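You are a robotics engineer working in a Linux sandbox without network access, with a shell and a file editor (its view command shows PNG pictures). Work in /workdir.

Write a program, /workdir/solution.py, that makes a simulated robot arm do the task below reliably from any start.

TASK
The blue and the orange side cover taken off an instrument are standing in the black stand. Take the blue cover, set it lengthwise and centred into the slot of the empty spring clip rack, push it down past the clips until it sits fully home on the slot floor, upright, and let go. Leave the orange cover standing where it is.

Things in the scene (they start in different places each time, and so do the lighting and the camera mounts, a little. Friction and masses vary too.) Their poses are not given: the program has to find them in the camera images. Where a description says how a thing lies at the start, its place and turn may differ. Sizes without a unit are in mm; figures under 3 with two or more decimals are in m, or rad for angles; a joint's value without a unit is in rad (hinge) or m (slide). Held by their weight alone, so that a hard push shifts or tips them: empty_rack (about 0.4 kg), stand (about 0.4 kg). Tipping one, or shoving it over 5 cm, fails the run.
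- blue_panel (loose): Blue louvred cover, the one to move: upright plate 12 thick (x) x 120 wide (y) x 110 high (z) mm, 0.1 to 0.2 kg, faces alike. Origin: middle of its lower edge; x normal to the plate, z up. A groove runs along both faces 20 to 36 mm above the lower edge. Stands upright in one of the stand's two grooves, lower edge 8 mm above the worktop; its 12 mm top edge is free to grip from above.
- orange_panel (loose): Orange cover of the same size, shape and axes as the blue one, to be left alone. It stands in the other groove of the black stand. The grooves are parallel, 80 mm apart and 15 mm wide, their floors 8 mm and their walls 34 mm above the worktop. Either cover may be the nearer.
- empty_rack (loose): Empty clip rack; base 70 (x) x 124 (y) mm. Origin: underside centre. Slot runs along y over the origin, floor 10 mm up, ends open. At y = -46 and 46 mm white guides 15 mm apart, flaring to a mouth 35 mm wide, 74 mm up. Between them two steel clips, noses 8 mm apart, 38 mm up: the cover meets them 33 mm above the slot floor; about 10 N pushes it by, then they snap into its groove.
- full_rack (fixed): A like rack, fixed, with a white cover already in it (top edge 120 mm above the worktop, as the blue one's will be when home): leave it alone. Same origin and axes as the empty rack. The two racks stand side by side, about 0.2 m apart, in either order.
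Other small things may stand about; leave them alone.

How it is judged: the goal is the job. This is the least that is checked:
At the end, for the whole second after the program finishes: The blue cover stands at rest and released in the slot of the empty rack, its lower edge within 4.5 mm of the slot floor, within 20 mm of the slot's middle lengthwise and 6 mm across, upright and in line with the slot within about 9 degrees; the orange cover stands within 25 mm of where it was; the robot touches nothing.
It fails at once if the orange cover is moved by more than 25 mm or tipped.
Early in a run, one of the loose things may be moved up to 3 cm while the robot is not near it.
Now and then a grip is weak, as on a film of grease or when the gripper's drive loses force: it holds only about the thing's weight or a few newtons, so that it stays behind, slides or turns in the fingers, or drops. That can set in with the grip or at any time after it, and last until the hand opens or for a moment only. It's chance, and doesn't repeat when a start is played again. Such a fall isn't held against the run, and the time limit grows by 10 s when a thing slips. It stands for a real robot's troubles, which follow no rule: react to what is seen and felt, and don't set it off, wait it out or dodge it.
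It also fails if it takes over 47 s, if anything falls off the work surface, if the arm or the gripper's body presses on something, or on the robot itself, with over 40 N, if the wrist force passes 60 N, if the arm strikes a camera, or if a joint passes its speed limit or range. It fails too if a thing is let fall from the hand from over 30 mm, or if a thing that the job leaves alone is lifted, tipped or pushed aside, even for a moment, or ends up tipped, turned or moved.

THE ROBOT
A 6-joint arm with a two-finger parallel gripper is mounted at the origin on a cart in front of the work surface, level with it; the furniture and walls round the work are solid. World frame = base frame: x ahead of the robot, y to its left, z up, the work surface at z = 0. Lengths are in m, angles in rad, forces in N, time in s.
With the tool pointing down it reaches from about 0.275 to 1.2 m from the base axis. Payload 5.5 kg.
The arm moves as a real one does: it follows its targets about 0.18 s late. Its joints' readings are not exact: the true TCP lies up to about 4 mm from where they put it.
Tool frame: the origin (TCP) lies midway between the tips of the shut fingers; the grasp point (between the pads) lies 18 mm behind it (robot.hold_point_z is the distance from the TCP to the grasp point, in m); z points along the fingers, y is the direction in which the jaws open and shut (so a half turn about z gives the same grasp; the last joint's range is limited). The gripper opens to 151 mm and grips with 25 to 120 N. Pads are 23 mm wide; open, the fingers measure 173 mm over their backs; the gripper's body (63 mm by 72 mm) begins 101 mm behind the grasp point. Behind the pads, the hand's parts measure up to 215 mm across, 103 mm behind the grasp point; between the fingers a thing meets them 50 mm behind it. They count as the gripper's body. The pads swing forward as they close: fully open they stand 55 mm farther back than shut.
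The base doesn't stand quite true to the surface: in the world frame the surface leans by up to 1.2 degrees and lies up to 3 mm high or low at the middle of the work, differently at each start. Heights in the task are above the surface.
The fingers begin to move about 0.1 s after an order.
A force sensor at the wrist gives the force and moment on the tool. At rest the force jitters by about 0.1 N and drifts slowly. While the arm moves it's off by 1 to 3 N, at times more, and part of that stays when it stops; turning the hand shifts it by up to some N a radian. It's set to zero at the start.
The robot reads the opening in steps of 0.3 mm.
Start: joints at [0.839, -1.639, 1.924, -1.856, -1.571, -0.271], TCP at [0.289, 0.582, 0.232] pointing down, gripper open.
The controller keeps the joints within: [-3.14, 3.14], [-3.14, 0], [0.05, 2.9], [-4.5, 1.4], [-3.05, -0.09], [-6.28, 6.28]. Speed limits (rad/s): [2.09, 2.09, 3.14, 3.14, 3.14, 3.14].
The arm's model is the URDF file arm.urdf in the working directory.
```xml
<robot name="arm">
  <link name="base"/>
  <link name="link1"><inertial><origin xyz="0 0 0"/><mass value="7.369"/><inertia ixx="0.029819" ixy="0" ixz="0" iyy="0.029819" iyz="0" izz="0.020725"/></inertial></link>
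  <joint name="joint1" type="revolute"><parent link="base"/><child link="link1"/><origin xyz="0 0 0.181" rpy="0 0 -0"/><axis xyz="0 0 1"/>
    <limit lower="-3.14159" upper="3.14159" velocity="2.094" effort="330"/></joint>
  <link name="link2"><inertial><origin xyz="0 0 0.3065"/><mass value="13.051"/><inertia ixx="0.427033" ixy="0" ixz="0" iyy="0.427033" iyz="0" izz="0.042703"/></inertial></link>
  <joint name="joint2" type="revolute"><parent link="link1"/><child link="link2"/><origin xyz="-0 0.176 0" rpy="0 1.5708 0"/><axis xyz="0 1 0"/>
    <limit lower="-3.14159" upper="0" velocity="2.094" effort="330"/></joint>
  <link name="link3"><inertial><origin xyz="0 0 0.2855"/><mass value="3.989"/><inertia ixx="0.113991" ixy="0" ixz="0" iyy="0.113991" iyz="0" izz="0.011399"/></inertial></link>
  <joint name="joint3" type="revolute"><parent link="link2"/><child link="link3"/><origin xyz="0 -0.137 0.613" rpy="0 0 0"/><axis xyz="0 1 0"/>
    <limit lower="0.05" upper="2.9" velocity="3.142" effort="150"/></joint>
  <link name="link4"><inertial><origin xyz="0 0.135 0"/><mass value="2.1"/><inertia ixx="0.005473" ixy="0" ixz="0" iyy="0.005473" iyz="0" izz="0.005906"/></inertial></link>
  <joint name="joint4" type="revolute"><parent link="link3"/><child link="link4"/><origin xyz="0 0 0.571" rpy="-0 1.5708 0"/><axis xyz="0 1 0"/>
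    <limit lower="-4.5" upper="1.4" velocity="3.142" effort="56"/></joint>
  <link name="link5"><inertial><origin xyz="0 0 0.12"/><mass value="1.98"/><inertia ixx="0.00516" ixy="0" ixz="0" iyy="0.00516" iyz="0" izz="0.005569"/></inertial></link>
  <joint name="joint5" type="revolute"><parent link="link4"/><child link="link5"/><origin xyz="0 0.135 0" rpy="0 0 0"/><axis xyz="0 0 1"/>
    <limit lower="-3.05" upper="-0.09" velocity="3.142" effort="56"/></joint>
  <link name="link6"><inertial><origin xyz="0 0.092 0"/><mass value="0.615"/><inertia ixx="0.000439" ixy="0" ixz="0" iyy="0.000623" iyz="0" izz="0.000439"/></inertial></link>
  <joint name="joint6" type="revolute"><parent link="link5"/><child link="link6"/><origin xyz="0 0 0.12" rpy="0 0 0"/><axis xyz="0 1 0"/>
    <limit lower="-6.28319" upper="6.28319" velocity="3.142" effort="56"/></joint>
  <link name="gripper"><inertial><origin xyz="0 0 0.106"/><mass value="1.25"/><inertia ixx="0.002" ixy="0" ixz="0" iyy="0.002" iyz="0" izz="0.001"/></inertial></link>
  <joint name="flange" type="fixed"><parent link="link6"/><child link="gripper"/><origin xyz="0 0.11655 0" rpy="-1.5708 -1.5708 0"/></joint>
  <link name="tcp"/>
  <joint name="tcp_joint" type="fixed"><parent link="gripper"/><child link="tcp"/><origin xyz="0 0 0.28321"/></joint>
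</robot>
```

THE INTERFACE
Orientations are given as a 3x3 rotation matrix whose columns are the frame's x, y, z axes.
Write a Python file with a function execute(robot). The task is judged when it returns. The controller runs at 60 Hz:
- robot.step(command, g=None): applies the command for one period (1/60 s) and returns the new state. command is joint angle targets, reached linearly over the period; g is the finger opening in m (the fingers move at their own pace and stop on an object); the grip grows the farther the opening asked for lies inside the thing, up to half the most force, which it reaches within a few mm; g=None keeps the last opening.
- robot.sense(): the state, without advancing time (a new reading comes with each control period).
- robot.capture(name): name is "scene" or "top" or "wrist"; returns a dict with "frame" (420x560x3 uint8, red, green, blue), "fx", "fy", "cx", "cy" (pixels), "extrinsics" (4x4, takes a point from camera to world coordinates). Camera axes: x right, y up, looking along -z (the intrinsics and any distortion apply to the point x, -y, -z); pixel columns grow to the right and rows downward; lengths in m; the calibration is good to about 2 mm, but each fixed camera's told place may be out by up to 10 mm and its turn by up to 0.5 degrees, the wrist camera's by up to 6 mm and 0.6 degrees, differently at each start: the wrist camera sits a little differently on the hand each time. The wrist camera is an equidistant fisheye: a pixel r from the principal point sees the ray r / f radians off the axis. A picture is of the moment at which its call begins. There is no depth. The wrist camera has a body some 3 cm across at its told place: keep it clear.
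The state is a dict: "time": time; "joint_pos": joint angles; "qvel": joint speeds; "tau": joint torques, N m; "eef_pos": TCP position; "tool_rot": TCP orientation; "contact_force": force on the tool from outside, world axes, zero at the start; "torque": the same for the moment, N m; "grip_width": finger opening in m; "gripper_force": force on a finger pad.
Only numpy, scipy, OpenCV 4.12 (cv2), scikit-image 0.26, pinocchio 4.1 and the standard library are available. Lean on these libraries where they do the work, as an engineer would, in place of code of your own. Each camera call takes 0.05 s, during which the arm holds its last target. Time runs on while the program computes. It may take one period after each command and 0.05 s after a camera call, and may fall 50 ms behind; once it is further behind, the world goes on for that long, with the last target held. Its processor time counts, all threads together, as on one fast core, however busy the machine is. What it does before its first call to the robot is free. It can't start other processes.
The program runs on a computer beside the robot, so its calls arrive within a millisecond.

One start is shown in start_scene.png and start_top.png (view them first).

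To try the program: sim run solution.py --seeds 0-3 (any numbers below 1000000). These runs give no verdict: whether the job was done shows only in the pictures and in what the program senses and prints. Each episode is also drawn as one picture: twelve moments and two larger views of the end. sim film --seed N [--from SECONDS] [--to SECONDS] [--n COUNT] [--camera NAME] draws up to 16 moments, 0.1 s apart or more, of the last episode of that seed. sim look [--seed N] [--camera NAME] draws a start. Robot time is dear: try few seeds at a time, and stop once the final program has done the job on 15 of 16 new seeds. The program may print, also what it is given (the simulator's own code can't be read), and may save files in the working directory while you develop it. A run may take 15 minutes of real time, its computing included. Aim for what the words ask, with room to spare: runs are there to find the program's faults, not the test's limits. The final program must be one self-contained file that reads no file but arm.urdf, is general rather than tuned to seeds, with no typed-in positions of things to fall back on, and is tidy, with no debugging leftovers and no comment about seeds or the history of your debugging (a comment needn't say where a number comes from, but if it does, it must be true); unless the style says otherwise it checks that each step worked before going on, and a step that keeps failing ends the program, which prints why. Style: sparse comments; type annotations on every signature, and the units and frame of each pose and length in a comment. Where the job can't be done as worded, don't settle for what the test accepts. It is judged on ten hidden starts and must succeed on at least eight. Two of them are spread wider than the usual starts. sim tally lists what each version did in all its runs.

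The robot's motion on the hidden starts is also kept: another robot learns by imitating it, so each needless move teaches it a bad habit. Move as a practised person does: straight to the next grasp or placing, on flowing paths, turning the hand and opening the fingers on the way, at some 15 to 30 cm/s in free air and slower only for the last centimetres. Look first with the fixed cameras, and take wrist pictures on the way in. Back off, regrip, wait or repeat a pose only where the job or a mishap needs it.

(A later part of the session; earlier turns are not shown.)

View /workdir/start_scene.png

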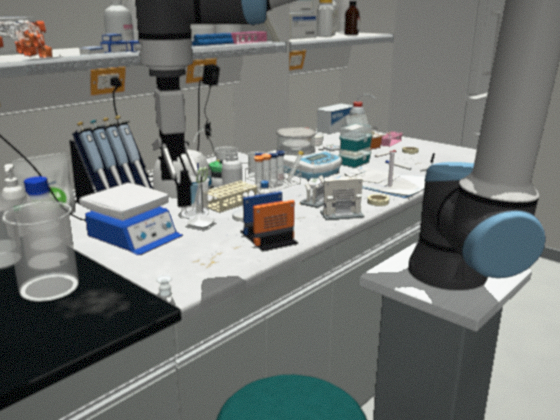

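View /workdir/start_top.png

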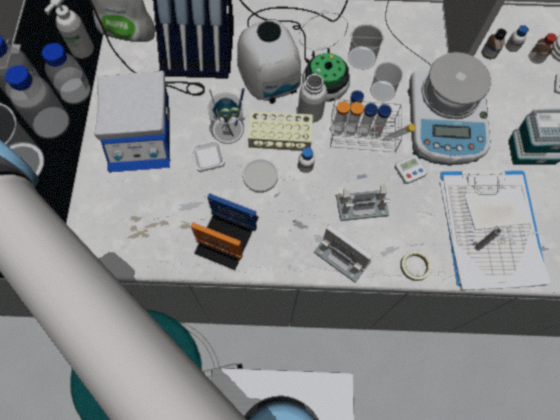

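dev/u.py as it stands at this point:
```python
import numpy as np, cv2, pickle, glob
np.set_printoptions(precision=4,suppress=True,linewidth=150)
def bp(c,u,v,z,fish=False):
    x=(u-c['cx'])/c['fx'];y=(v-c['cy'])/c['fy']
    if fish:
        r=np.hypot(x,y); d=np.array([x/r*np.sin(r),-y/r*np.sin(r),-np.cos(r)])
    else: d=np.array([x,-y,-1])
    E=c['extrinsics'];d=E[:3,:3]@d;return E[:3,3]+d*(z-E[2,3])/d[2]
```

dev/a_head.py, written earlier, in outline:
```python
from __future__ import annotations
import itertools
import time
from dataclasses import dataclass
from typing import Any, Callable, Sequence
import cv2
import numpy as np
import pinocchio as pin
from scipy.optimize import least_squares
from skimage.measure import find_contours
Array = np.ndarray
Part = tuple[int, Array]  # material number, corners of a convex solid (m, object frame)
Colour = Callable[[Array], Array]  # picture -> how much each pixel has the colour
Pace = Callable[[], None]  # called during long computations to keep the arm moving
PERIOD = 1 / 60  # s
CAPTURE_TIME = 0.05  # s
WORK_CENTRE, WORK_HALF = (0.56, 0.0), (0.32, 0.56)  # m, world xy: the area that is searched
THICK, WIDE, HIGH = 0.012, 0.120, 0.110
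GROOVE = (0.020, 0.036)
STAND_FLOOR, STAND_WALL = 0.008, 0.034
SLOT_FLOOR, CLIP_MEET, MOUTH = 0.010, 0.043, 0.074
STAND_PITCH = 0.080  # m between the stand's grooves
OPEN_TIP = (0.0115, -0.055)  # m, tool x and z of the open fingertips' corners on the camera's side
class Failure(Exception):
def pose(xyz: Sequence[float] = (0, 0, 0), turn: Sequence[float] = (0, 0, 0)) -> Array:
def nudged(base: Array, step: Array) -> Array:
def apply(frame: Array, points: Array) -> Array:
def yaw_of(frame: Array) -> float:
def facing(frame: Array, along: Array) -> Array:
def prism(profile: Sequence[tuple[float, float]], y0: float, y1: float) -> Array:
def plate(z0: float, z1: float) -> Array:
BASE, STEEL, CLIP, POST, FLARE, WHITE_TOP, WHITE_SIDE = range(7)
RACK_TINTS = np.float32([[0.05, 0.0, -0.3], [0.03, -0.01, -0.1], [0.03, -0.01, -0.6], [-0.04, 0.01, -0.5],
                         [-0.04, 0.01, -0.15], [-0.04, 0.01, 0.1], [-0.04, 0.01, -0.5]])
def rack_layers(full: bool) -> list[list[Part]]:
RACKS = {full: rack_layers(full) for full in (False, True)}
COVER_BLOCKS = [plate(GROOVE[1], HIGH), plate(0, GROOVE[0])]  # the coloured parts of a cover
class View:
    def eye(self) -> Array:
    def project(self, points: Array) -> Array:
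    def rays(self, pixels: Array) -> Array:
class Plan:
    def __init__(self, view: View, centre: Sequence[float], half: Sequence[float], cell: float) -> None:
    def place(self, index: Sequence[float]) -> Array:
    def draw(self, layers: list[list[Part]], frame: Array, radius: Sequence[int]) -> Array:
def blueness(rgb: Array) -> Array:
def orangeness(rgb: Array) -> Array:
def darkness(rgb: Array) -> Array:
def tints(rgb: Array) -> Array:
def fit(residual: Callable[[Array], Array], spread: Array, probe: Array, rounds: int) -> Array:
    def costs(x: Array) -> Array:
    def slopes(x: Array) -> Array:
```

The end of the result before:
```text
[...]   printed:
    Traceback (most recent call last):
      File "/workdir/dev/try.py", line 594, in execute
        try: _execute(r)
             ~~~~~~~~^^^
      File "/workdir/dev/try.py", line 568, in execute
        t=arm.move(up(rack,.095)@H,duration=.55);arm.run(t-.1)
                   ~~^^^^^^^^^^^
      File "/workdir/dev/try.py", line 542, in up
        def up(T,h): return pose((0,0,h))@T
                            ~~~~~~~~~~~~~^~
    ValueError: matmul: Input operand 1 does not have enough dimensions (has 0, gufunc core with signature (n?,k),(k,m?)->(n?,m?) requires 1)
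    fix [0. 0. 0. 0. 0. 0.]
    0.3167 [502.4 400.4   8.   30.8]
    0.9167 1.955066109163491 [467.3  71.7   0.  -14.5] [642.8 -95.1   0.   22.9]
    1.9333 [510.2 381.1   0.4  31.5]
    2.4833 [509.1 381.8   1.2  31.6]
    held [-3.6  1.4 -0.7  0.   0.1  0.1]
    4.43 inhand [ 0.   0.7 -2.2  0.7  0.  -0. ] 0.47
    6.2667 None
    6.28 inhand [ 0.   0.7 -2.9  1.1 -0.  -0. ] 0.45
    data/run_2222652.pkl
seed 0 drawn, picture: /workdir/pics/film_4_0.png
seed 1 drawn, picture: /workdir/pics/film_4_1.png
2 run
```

```bash
cd /workdir; cat > dev/show.py <<'E'
import sys;sys.path.insert(0,'dev')
from u import *
sh,log=pickle.load(open(sys.argv[1],'rb'))
if len(sys.argv)>2:
    a,b,k=map(float,sys.argv[2:5])
    from a_head import pin
    M=pin.buildModelFromUrdf('arm.urdf');Dd=M.createData();F=M.getFrameId('tcp')
    for q,g,s in [l for l in log if a<=l[2]['time']<=b][::int(k)]:
        pin.framesForwardKinematics(M,Dd,q)
        print(f"{s['time']:.2f} cmdz {Dd.oMf[F].translation[2]*1e3:.1f}",(s['eef_pos']*1e3).round(1),s['contact_force'].round(1),s['torque'].round(2),round(s['grip_width']*1e3,1),round(s['gripper_force'],1))
E
python3 dev/show.py data/run_2222764.pkl 3.9 5.2 4; python3 dev/show.py data/run_2222764.pkl 8.1 11.3 2;python3 dev/show.py data/run_2222652.pkl 3.3 5 4; python3 -c "
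import sys;sys.path.insert(0,'dev')
from u import *
I=[c['frame'][:,140:,::-1] for f in('2222764','2222652') for n,s,c in pickle.load(open(f'data/run_{f}.pkl','rb'))[0] if n=='wrist']
I+= [I[0]*0]*(-len(I)%4)
cv2.imwrite('dev/m.png',np.vstack([np.hstack(I[i:i+4]) for i in range(0,len(I),4)]))"
```

View /workdir/dev/m.png

View /workdir/pics/film_4_0.png

```text
3.90 cmdz 67.5 [467.9 202.   71. ] [-1.3 -0.2 -1.2] [-0.02  0.    0.  ] 36.0 0.0
3.97 cmdz 67.5 [467.9 202.   69.2] [-1.7  0.2 -0.7] [ 0.01 -0.    0.  ] 32.2 0.0
4.03 cmdz 67.5 [468.  202.   68.3] [-1.8  0.5 -0.1] [ 0.02 -0.   -0.01] 21.6 0.0
4.10 cmdz 67.5 [468.1 202.   67.9] [ 3.1 -1.2 22.5] [-0.44 -1.98  0.06] 11.2 20.4
4.17 cmdz 67.5 [468.8 202.   68.3] [-2.6 -0.7 10.3] [-0.24  0.53  0.02] 9.8 61.2
4.23 cmdz 67.5 [468.9 202.   68.3] [-2.8 -0.7 11.1] [-0.26  0.71  0.  ] 9.8 61.4
4.30 cmdz 67.5 [468.8 202.   68.2] [-1.4  0.   4.6] [-0.02 -0.03 -0.02] 9.8 60.9
4.42 cmdz 67.5 [468.3 202.   67.7] [-1.   0.3  0.3] [ 0.02 -0.26  0.01] 11.7 8.6
4.48 cmdz 67.7 [468.3 202.   67.7] [-0.8  0.2  0.3] [ 0.   -0.31  0.  ] 11.7 7.0
4.55 cmdz 69.1 [468.2 202.   67.6] [-0.9  0.3 -0.4] [ 0.   -0.19  0.  ] 11.7 6.9
4.62 cmdz 72.6 [468.1 202.   67.9] [-1.1 -0.1 -1.3] [-0.03 -0.29  0.02] 11.7 6.7
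4.68 cmdz 79.0 [468. 202.  69.] [-0.9 -0.5 -1.2] [-0.02 -0.4   0.01] 11.7 6.6
4.75 cmdz 88.5 [468. 202.  72.] [-1.  -0.5 -2.6] [-0.01 -0.31  0.02] 9.8 64.0
4.82 cmdz 100.9 [467.8 202.   77. ] [-0.1 -0.1 -3.7] [-0.03 -0.59  0.06] 9.8 63.9
4.88 cmdz 115.5 [467.9 201.9  84.7] [ 0.  -0.5 -2.9] [-0.02 -0.53  0.06] 9.8 63.9
5.00 cmdz 143.6 [467.9 201.9 104.7] [-1.3 -0.5 -2.5] [-0.01  0.09  0.02] 9.8 64.0
5.07 cmdz 159.1 [468.3 202.  118.5] [-1.2 -0.6 -3.8] [-0.01 -0.02  0.01] 9.8 64.0
5.13 cmdz 172.7 [468.4 202.  133.2] [-2.7 -0.2 -3.3] [ 0.02 -0.02  0.01] 9.8 64.0
5.20 cmdz 183.7 [468.5 201.7 148.3] [-1.2 -0.6 -2.1] [ 0.07 -0.02  0.01] 9.8 64.0
8.10 cmdz 112.5 [ 436.4 -186.1  132.7] [-2.2 -0.1 -0.7] [-0.01  0.08 -0.  ] 9.8 64.0
8.13 cmdz 109.4 [ 436.3 -186.   128.9] [-2.7 -0.5 -1.5] [-0.01  0.09  0.  ] 9.8 64.0
8.17 cmdz 107.2 [ 436.4 -186.   125.1] [-3.1 -0.4 -1.5] [-0.02  0.08  0.  ] 9.8 64.0
8.20 cmdz 105.7 [ 436.3 -186.   121.4] [-3.  -0.1 -1.8] [-0.01  0.1   0.  ] 9.8 64.0
8.23 cmdz 104.9 [ 436.3 -185.9  117.9] [-2.6 -0.4 -1.8] [-0.01  0.11  0.  ] 9.8 64.0
8.27 cmdz 104.6 [ 436.3 -185.8  114.8] [-1.8 -0.5 -1.8] [ 0.   -0.22 -0.06] 9.8 64.2
8.30 cmdz 104.5 [ 436.3 -185.8  112.1] [-1.2 -0.3 -2.1] [ 0.09 -0.27 -0.04] 9.8 64.1
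8.33 cmdz 104.1 [ 436.3 -185.7  110. ] [-1.4 -1.  -1.8] [ 0.1  -0.35 -0.  ] 9.8 64.0
8.37 cmdz 103.3 [ 436.2 -185.7  108.4] [-1.6 -0.6 -2.3] [ 0.13 -0.36 -0.  ] 9.8 64.0
8.40 cmdz 102.4 [ 436.3 -185.7  107.2] [-1.8 -0.1 -1.4] [ 0.11 -0.28 -0.01] 9.8 64.0
8.43 cmdz 101.6 [ 436.3 -185.7  106.2] [-2.  -0.4 -1.2] [ 0.12 -0.33 -0.01] 9.8 64.1
8.47 cmdz 100.8 [ 436.4 -185.8  105.3] [-1.1  0.  -0.7] [ 0.18 -0.58 -0.  ] 9.8 64.2
8.50 cmdz 99.9 [ 436.4 -185.8  104.4] [-1.   0.2 -0.9] [ 0.15 -0.47  0.  ] 9.8 64.2
8.53 cmdz 99.1 [ 436.4 -185.8  103.6] [-1.1  0.4 -1.1] [ 0.16 -0.45 -0.01] 9.8 64.2
8.57 cmdz 98.3 [ 436.4 -185.8  102.7] [-1.   0.1 -1.1] [ 0.16 -0.46  0.01] 9.8 64.2
8.60 cmdz 97.4 [ 436.4 -185.8  101.9] [-1.5 -0.2  0.3] [ 0.14 -0.3   0.  ] 9.8 64.5
8.63 cmdz 96.6 [ 436.5 -185.9  101.1] [-1.9 -0.6  1.2] [ 0.11 -0.11  0.03] 9.8 64.6
8.67 cmdz 95.8 [ 436.5 -186.   100.3] [-2.2 -0.4  2. ] [ 0.09 -0.07  0.01] 9.8 64.7
8.70 cmdz 94.9 [ 436.5 -186.    99.6] [-2.2 -0.3  3.1] [ 0.1  -0.06  0.02] 9.8 64.8
8.73 cmdz 94.1 [ 436.5 -186.    98.7] [-1.7 -0.   3.7] [ 0.11 -0.03  0.02] 9.8 64.9
8.77 cmdz 93.3 [ 436.6 -186.1   98. ] [-1.7 -0.1  4.4] [ 0.1  -0.01  0.02] 9.8 65.1
8.80 cmdz 92.4 [ 436.7 -186.2   97.2] [-1.9 -0.1  4. ] [0.11 0.01 0.  ] 9.8 64.9
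8.83 cmdz 91.6 [ 436.6 -186.1   96.4] [-2.2 -0.2  1.8] [ 0.02 -0.04  0.01] 9.8 64.7
8.87 cmdz 90.8 [ 436.5 -186.    95.4] [-2.2 -0.3  0.5] [-0.01 -0.12  0.  ] 9.8 64.5
8.90 cmdz 89.9 [ 436.5 -186.    94.6] [-1.9 -0.5  0.6] [ 0.01 -0.16  0.  ] 9.8 64.4
8.93 cmdz 89.1 [ 436.5 -186.    93.7] [-2.5 -0.2  1. ] [ 0.04 -0.18  0.01] 9.8 64.4
8.97 cmdz 88.3 [ 436.5 -186.    92.8] [-2.2 -0.8  1.3] [ 0.03 -0.18  0.02] 9.8 64.4
9.00 cmdz 87.4 [ 436.5 -186.    92. ] [-2.  -0.6  1.3] [ 0.05 -0.19  0.01] 9.8 64.4
9.03 cmdz 86.6 [ 436.5 -186.    91.2] [-2.  -0.7  1.5] [ 0.06 -0.19  0.01] 9.8 64.4
9.07 cmdz 85.8 [ 436.5 -186.    90.3] [-2.3 -0.6  0.9] [ 0.08 -0.2   0.  ] 9.8 64.4
9.10 cmdz 84.9 [ 436.5 -185.9   89.4] [-2.2 -0.3  0.8] [ 0.08 -0.18  0.01] 9.8 64.4
9.13 cmdz 84.1 [ 436.5 -186.    88.7] [-1.8 -0.3  1.1] [ 0.09 -0.2  -0.01] 9.8 64.4
9.17 cmdz 83.3 [ 436.5 -185.9   87.8] [-1.7 -0.1  0.9] [ 0.09 -0.2   0.01] 9.8 64.4
9.20 cmdz 82.4 [ 436.5 -186.    87. ] [-1.7 -0.5  0.9] [ 0.11 -0.2   0.02] 9.8 64.4
9.23 cmdz 81.6 [ 436.5 -186.    86.1] [-2.  -0.1  0.9] [ 0.09 -0.22  0.01] 9.8 64.4
9.27 cmdz 80.8 [ 436.5 -186.    85.3] [-1.5 -0.1  1.2] [ 0.1  -0.21  0.  ] 9.8 64.4
9.30 cmdz 79.9 [ 436.5 -185.9   84.5] [-1.7 -0.3  0.9] [ 0.09 -0.22  0.01] 9.8 64.4
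9.33 cmdz 79.1 [ 436.5 -186.    83.7] [-1.4 -0.   0.8] [ 0.09 -0.22 -0.  ] 9.8 64.4
9.37 cmdz 78.3 [ 436.5 -185.9   82.8] [-1.4  0.   0.8] [ 0.08 -0.25  0.01] 9.8 64.4
9.40 cmdz 77.4 [ 436.5 -186.    82. ] [-1.9 -0.2  1.1] [ 0.09 -0.23  0.01] 9.8 64.4
9.43 cmdz 76.6 [ 436.5 -185.9   81.1] [-1.8 -0.   1.1] [ 0.1  -0.21  0.01] 9.8 64.4
9.47 cmdz 75.8 [ 436.5 -186.    80.3] [-1.6 -0.5  0.9] [ 0.11 -0.26  0.02] 9.8 64.4
9.50 cmdz 74.9 [ 436.5 -185.9   79.5] [-1.8 -0.1  0.7] [ 0.08 -0.26  0.  ] 9.8 64.4
9.53 cmdz 74.1 [ 436.5 -186.    78.7] [-1.3 -0.2  0.5] [ 0.1  -0.25  0.02] 9.8 64.4
9.57 cmdz 73.3 [ 436.5 -186.    77.8] [-1.6 -0.3  0.9] [ 0.09 -0.25  0.01] 9.8 64.4
9.60 cmdz 72.4 [ 436.5 -185.9   77. ] [-1.3 -0.5  1.2] [ 0.09 -0.26  0.01] 9.8 64.4
9.63 cmdz 71.6 [ 436.5 -185.9   76.1] [-1.2 -0.5 -1.2] [ 0.01 -0.27  0.01] 9.8 64.1
9.67 cmdz 71.3 [ 436.4 -185.9   75.2] [-1.4 -0.9 -2.5] [ 0.01 -0.36  0.01] 9.8 63.8
9.70 cmdz 71.1 [ 436.3 -185.8   74.3] [-1.9 -0.6 -3.1] [-0.02 -0.13  0.02] 9.8 63.8
9.73 cmdz 70.8 [ 436.3 -185.7   73.5] [-1.7 -0.4 -3. ] [ 0.02 -0.2   0.01] 9.8 63.9
9.77 cmdz 70.5 [ 436.2 -185.7   72.8] [-2.  -0.2 -2.6] [ 0.07 -0.21 -0.  ] 9.8 63.9
9.80 cmdz 70.3 [ 436.2 -185.7   72.2] [-1.7 -0.2 -2.5] [ 0.08 -0.23 -0.  ] 9.8 63.9
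9.83 cmdz 70.0 [ 436.2 -185.7   71.7] [-1.7 -0.2 -2.2] [ 0.07 -0.19  0.01] 9.8 63.9
9.87 cmdz 69.7 [ 436.3 -185.7   71.3] [-1.6 -0.1 -2.3] [ 0.1  -0.3   0.01] 9.8 63.9
9.90 cmdz 69.5 [ 436.3 -185.7   71. ] [-1.7  0.  -2. ] [ 0.14 -0.3   0.02] 9.8 63.9
9.93 cmdz 69.2 [ 436.3 -185.8   70.7] [-2.2 -0.2 -1.5] [ 0.06 -0.12  0.02] 9.8 64.0
9.97 cmdz 68.9 [ 436.2 -185.7   70.3] [-2.7 -0.5 -1.7] [0.   0.05 0.01] 9.8 64.0
10.00 cmdz 68.7 [ 436.2 -185.8   70. ] [-2.5 -0.5 -1.6] [-0.03  0.1   0.01] 9.8 64.0
10.03 cmdz 68.4 [ 436.2 -185.8   69.7] [-2.6 -0.2 -1.8] [-0.02  0.1  -0.01] 9.8 64.0
10.07 cmdz 68.1 [ 436.3 -185.7   69.4] [-2.5 -0.4 -1.6] [-0.01  0.11  0.02] 9.8 64.0
10.10 cmdz 67.9 [ 436.3 -185.8   69.2] [-2.4 -0.3 -1.4] [0.   0.12 0.  ] 9.8 64.0
10.13 cmdz 67.6 [ 436.2 -185.8   68.9] [-2.2 -0.2 -1.7] [ 0.    0.09 -0.02] 9.8 64.0
10.17 cmdz 67.3 [ 436.2 -185.8   68.6] [-2.6 -0.1 -0.6] [0.  0.1 0. ] 9.8 64.2
10.20 cmdz 67.1 [ 436.4 -185.9   68.5] [-3.4  1.8  7.5] [0.81 0.49 0.01] 9.8 65.6
10.23 cmdz 66.8 [ 436.6 -186.    68.5] [-4.1  2.2 11.2] [0.99 0.75 0.01] 9.8 66.2
10.27 cmdz 66.5 [ 436.8 -186.2   68.4] [-4.6  2.6 14.7] [1.17 0.99 0.  ] 9.8 66.8
10.30 cmdz 66.3 [ 436.9 -186.3   68.4] [-4.9  3.  18.8] [1.4  1.21 0.02] 9.8 67.4
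10.33 cmdz 66.0 [ 437.  -186.5   68.3] [-5.4  3.8 22.3] [1.67 1.44 0.02] 9.8 68.0
10.37 cmdz 68.3 [ 437.3 -186.6   68.3] [-6.3  4.3 26.2] [1.9  1.68 0.03] 9.8 68.6
10.45 cmdz 68.3 [ 437.5 -186.9   68.3] [-5.6  3.4 18.9] [1.44 1.44 0.01] 9.8 67.5
10.48 cmdz 68.3 [ 437.5 -187.    68.5] [-4.2  1.1 12.7] [0.63 0.97 0.  ] 9.8 66.4
10.52 cmdz 68.3 [ 437.5 -187.    68.5] [-3.4 -0.4  8.2] [0.06 0.59 0.03] 9.8 65.7
10.55 cmdz 68.3 [ 437.4 -187.    68.5] [-2.8 -1.2  5.7] [-0.25  0.4   0.01] 9.8 65.2
10.58 cmdz 68.3 [ 437.4 -186.9   68.5] [-2.7 -1.4  4.4] [-0.3   0.3   0.03] 9.8 65.0
10.62 cmdz 68.3 [ 437.4 -186.9   68.5] [-2.6 -1.4  3.8] [-0.31  0.25  0.03] 9.8 64.9
10.65 cmdz 68.3 [ 437.4 -186.9   68.5] [-2.4 -1.4  3.4] [-0.28  0.22  0.  ] 9.8 64.8
10.68 cmdz 68.3 [ 437.3 -186.9   68.5] [-2.4 -1.3  3.1] [-0.27  0.21  0.01] 9.8 64.8
10.72 cmdz 68.3 [ 437.3 -186.9   68.5] [-2.5 -1.3  3. ] [-0.27  0.19  0.01] 9.8 64.7
10.75 cmdz 68.3 [ 437.3 -186.9   68.5] [-2.9 -0.5 -0.9] [-0.09  0.24 -0.  ] 11.2 23.7
10.78 cmdz 68.3 [ 437.2 -186.7   68.4] [-2.7 -0.3  0.1] [ 0.02  0.12 -0.  ] 16.1 0.0
10.82 cmdz 68.3 [ 437.2 -186.6   68.3] [-2.6 -0.3  0.1] [0.02 0.11 0.  ] 21.3 0.0
10.85 cmdz 68.3 [ 437.2 -186.6   68.3] [-2.5 -0.2  0.1] [-0.01  0.11  0.  ] 26.8 0.0
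10.88 cmdz 68.3 [ 437.2 -186.6   68.3] [-2.5 -0.2  0.4] [-0.01  0.1   0.01] 31.9 0.0
10.92 cmdz 68.3 [ 437.2 -186.6   68.3] [-2.4 -0.2  0.2] [0.01 0.1  0.  ] 35.5 0.0
10.95 cmdz 68.3 [ 437.1 -186.6   68.3] [-2.5 -0.2  0.2] [-0.01  0.1  -0.01] 36.0 0.0
10.98 cmdz 68.3 [ 437.2 -186.6   68.3] [-2.3 -0.2  0.1] [-0.    0.11  0.  ] 36.0 0.0
11.02 cmdz 68.4 [ 437.2 -186.6   68.3] [-2.5 -0.3  0.1] [0.02 0.11 0.02] 36.0 0.0
11.05 cmdz 68.6 [ 437.2 -186.6   68.4] [-2.5 -0.2  0.1] [-0.    0.11  0.01] 36.0 0.0
11.08 cmdz 69.2 [ 437.2 -186.6   68.4] [-2.5 -0.4 -0. ] [0.02 0.1  0.01] 36.0 0.0
11.12 cmdz 70.3 [ 437.2 -186.6   68.4] [-2.7 -0.4 -0. ] [0.   0.09 0.02] 36.0 0.0
11.15 cmdz 72.1 [ 437.1 -186.6   68.5] [-2.6 -0.2 -0.4] [0.01 0.09 0.  ] 36.0 0.0
11.18 cmdz 74.6 [ 437.1 -186.6   68.8] [-2.6 -0.2 -0.7] [0.   0.1  0.01] 36.0 0.0
11.22 cmdz 77.9 [ 437.1 -186.5   69.3] [-2.9 -0.  -1.3] [-0.01  0.11 -0.  ] 36.0 0.0
11.25 cmdz 82.0 [ 437.  -186.5   70.3] [-2.6 -0.2 -0.8] [-0.01  0.11 -0.01] 36.0 0.0
11.28 cmdz 86.8 [ 437.  -186.5   71.7] [-2.9 -0.4 -1.1] [ 0.01  0.1  -0.02] 36.0 0.0
3.30 cmdz 63.2 [509.3 381.8  68.1] [ 0.7  2.1 -1. ] [ 0.01  0.   -0.04] 36.0 0.0
3.37 cmdz 63.2 [509.3 381.9  65.6] [ 0.5  2.3 -0.6] [ 0.01 -0.   -0.02] 36.0 0.0
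3.43 cmdz 63.2 [509.3 381.9  64.3] [ 1.   2.3 -0.1] [ 0.03 -0.01 -0.04] 27.0 0.0
3.50 cmdz 63.2 [509.5 381.9  63.8] [1.8 2.8 0.2] [ 0.14 -0.22 -0.01] 16.4 0.1
3.57 cmdz 63.2 [510.1 382.2  64. ] [0.5 2.1 5.9] [-0.06  0.2  -0.03] 9.8 60.1
3.63 cmdz 63.2 [510.1 382.2  63.9] [0.5 2.5 8.4] [-0.01  0.36 -0.05] 9.8 60.5
3.70 cmdz 63.2 [510.1 382.2  63.9] [0.3 2.3 8.8] [-0.02  0.44 -0.01] 9.8 60.6
3.77 cmdz 63.2 [510.1 382.3  63.9] [0.1 2.4 8.8] [-0.05  0.49 -0.03] 9.8 60.6
3.88 cmdz 63.2 [510.1 382.3  63.9] [0.3 2.4 9.1] [-0.07  0.52 -0.02] 9.8 60.6
3.95 cmdz 63.6 [510.1 382.2  63.9] [0.2 2.3 9. ] [-0.07  0.5  -0.02] 9.8 60.6
4.02 cmdz 65.4 [510.1 382.2  64. ] [0.6 2.6 6.5] [ 0.04  0.25 -0.02] 9.8 60.1
4.08 cmdz 69.6 [509.8 382.1  64.1] [ 1.5  2.9 -2.4] [ 0.17 -0.2  -0.07] 9.8 59.4
4.15 cmdz 76.8 [509.4 381.9  65.3] [ 2.   2.7 -3.1] [ 0.2  -0.36 -0.08] 9.8 59.4
4.22 cmdz 87.0 [509.2 381.9  68.5] [ 2.2  2.5 -3.7] [ 0.32 -0.55 -0.07] 9.8 59.4
4.28 cmdz 100.0 [509.2 381.9  74.3] [ 2.   3.1 -3.7] [ 0.26 -0.46 -0.05] 9.8 59.4
4.35 cmdz 115.1 [509.2 381.8  82.7] [ 1.7  2.3 -2.9] [ 0.12 -0.24 -0.03] 9.8 59.6
4.47 cmdz 143.3 [509.3 381.9 103.9] [ 0.8  2.3 -1.4] [ 0.01  0.07 -0.01] 9.8 59.6
4.53 cmdz 158.4 [509.6 382.  117.7] [ 1.5  2.3 -2.4] [-0.   -0.02 -0.01] 9.8 59.6
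4.60 cmdz 171.4 [509.7 382.  132.7] [ 1.8  1.8 -1. ] [ 0.05 -0.03 -0.02] 9.8 59.6
4.67 cmdz 181.7 [509.8 381.6 147.5] [ 1.7  2.1 -2.1] [ 0.09 -0.04 -0.02] 9.8 59.6
4.73 cmdz 189.0 [509.7 380.5 161.1] [ 1.6  3.  -0.2] [ 0.15 -0.04 -0.03] 9.8 59.6
4.80 cmdz 193.5 [509.4 377.7 172.7] [ 1.2  3.2 -0.3] [ 0.22 -0.03 -0.05] 9.8 59.6
4.87 cmdz 195.6 [508.8 372.8 181.6] [ 1.4  3.6 -0.8] [ 0.26 -0.05 -0.02] 9.8 59.6
4.93 cmdz 196.3 [507.8 365.1 187.9] [ 0.7  3.2 -0.9] [ 0.25 -0.03 -0.02] 9.8 59.6
5.00 cmdz 196.7 [506.5 354.8 192. ] [ 0.3  2.6 -0.4] [ 0.25 -0.04 -0.03] 9.8 59.6
```

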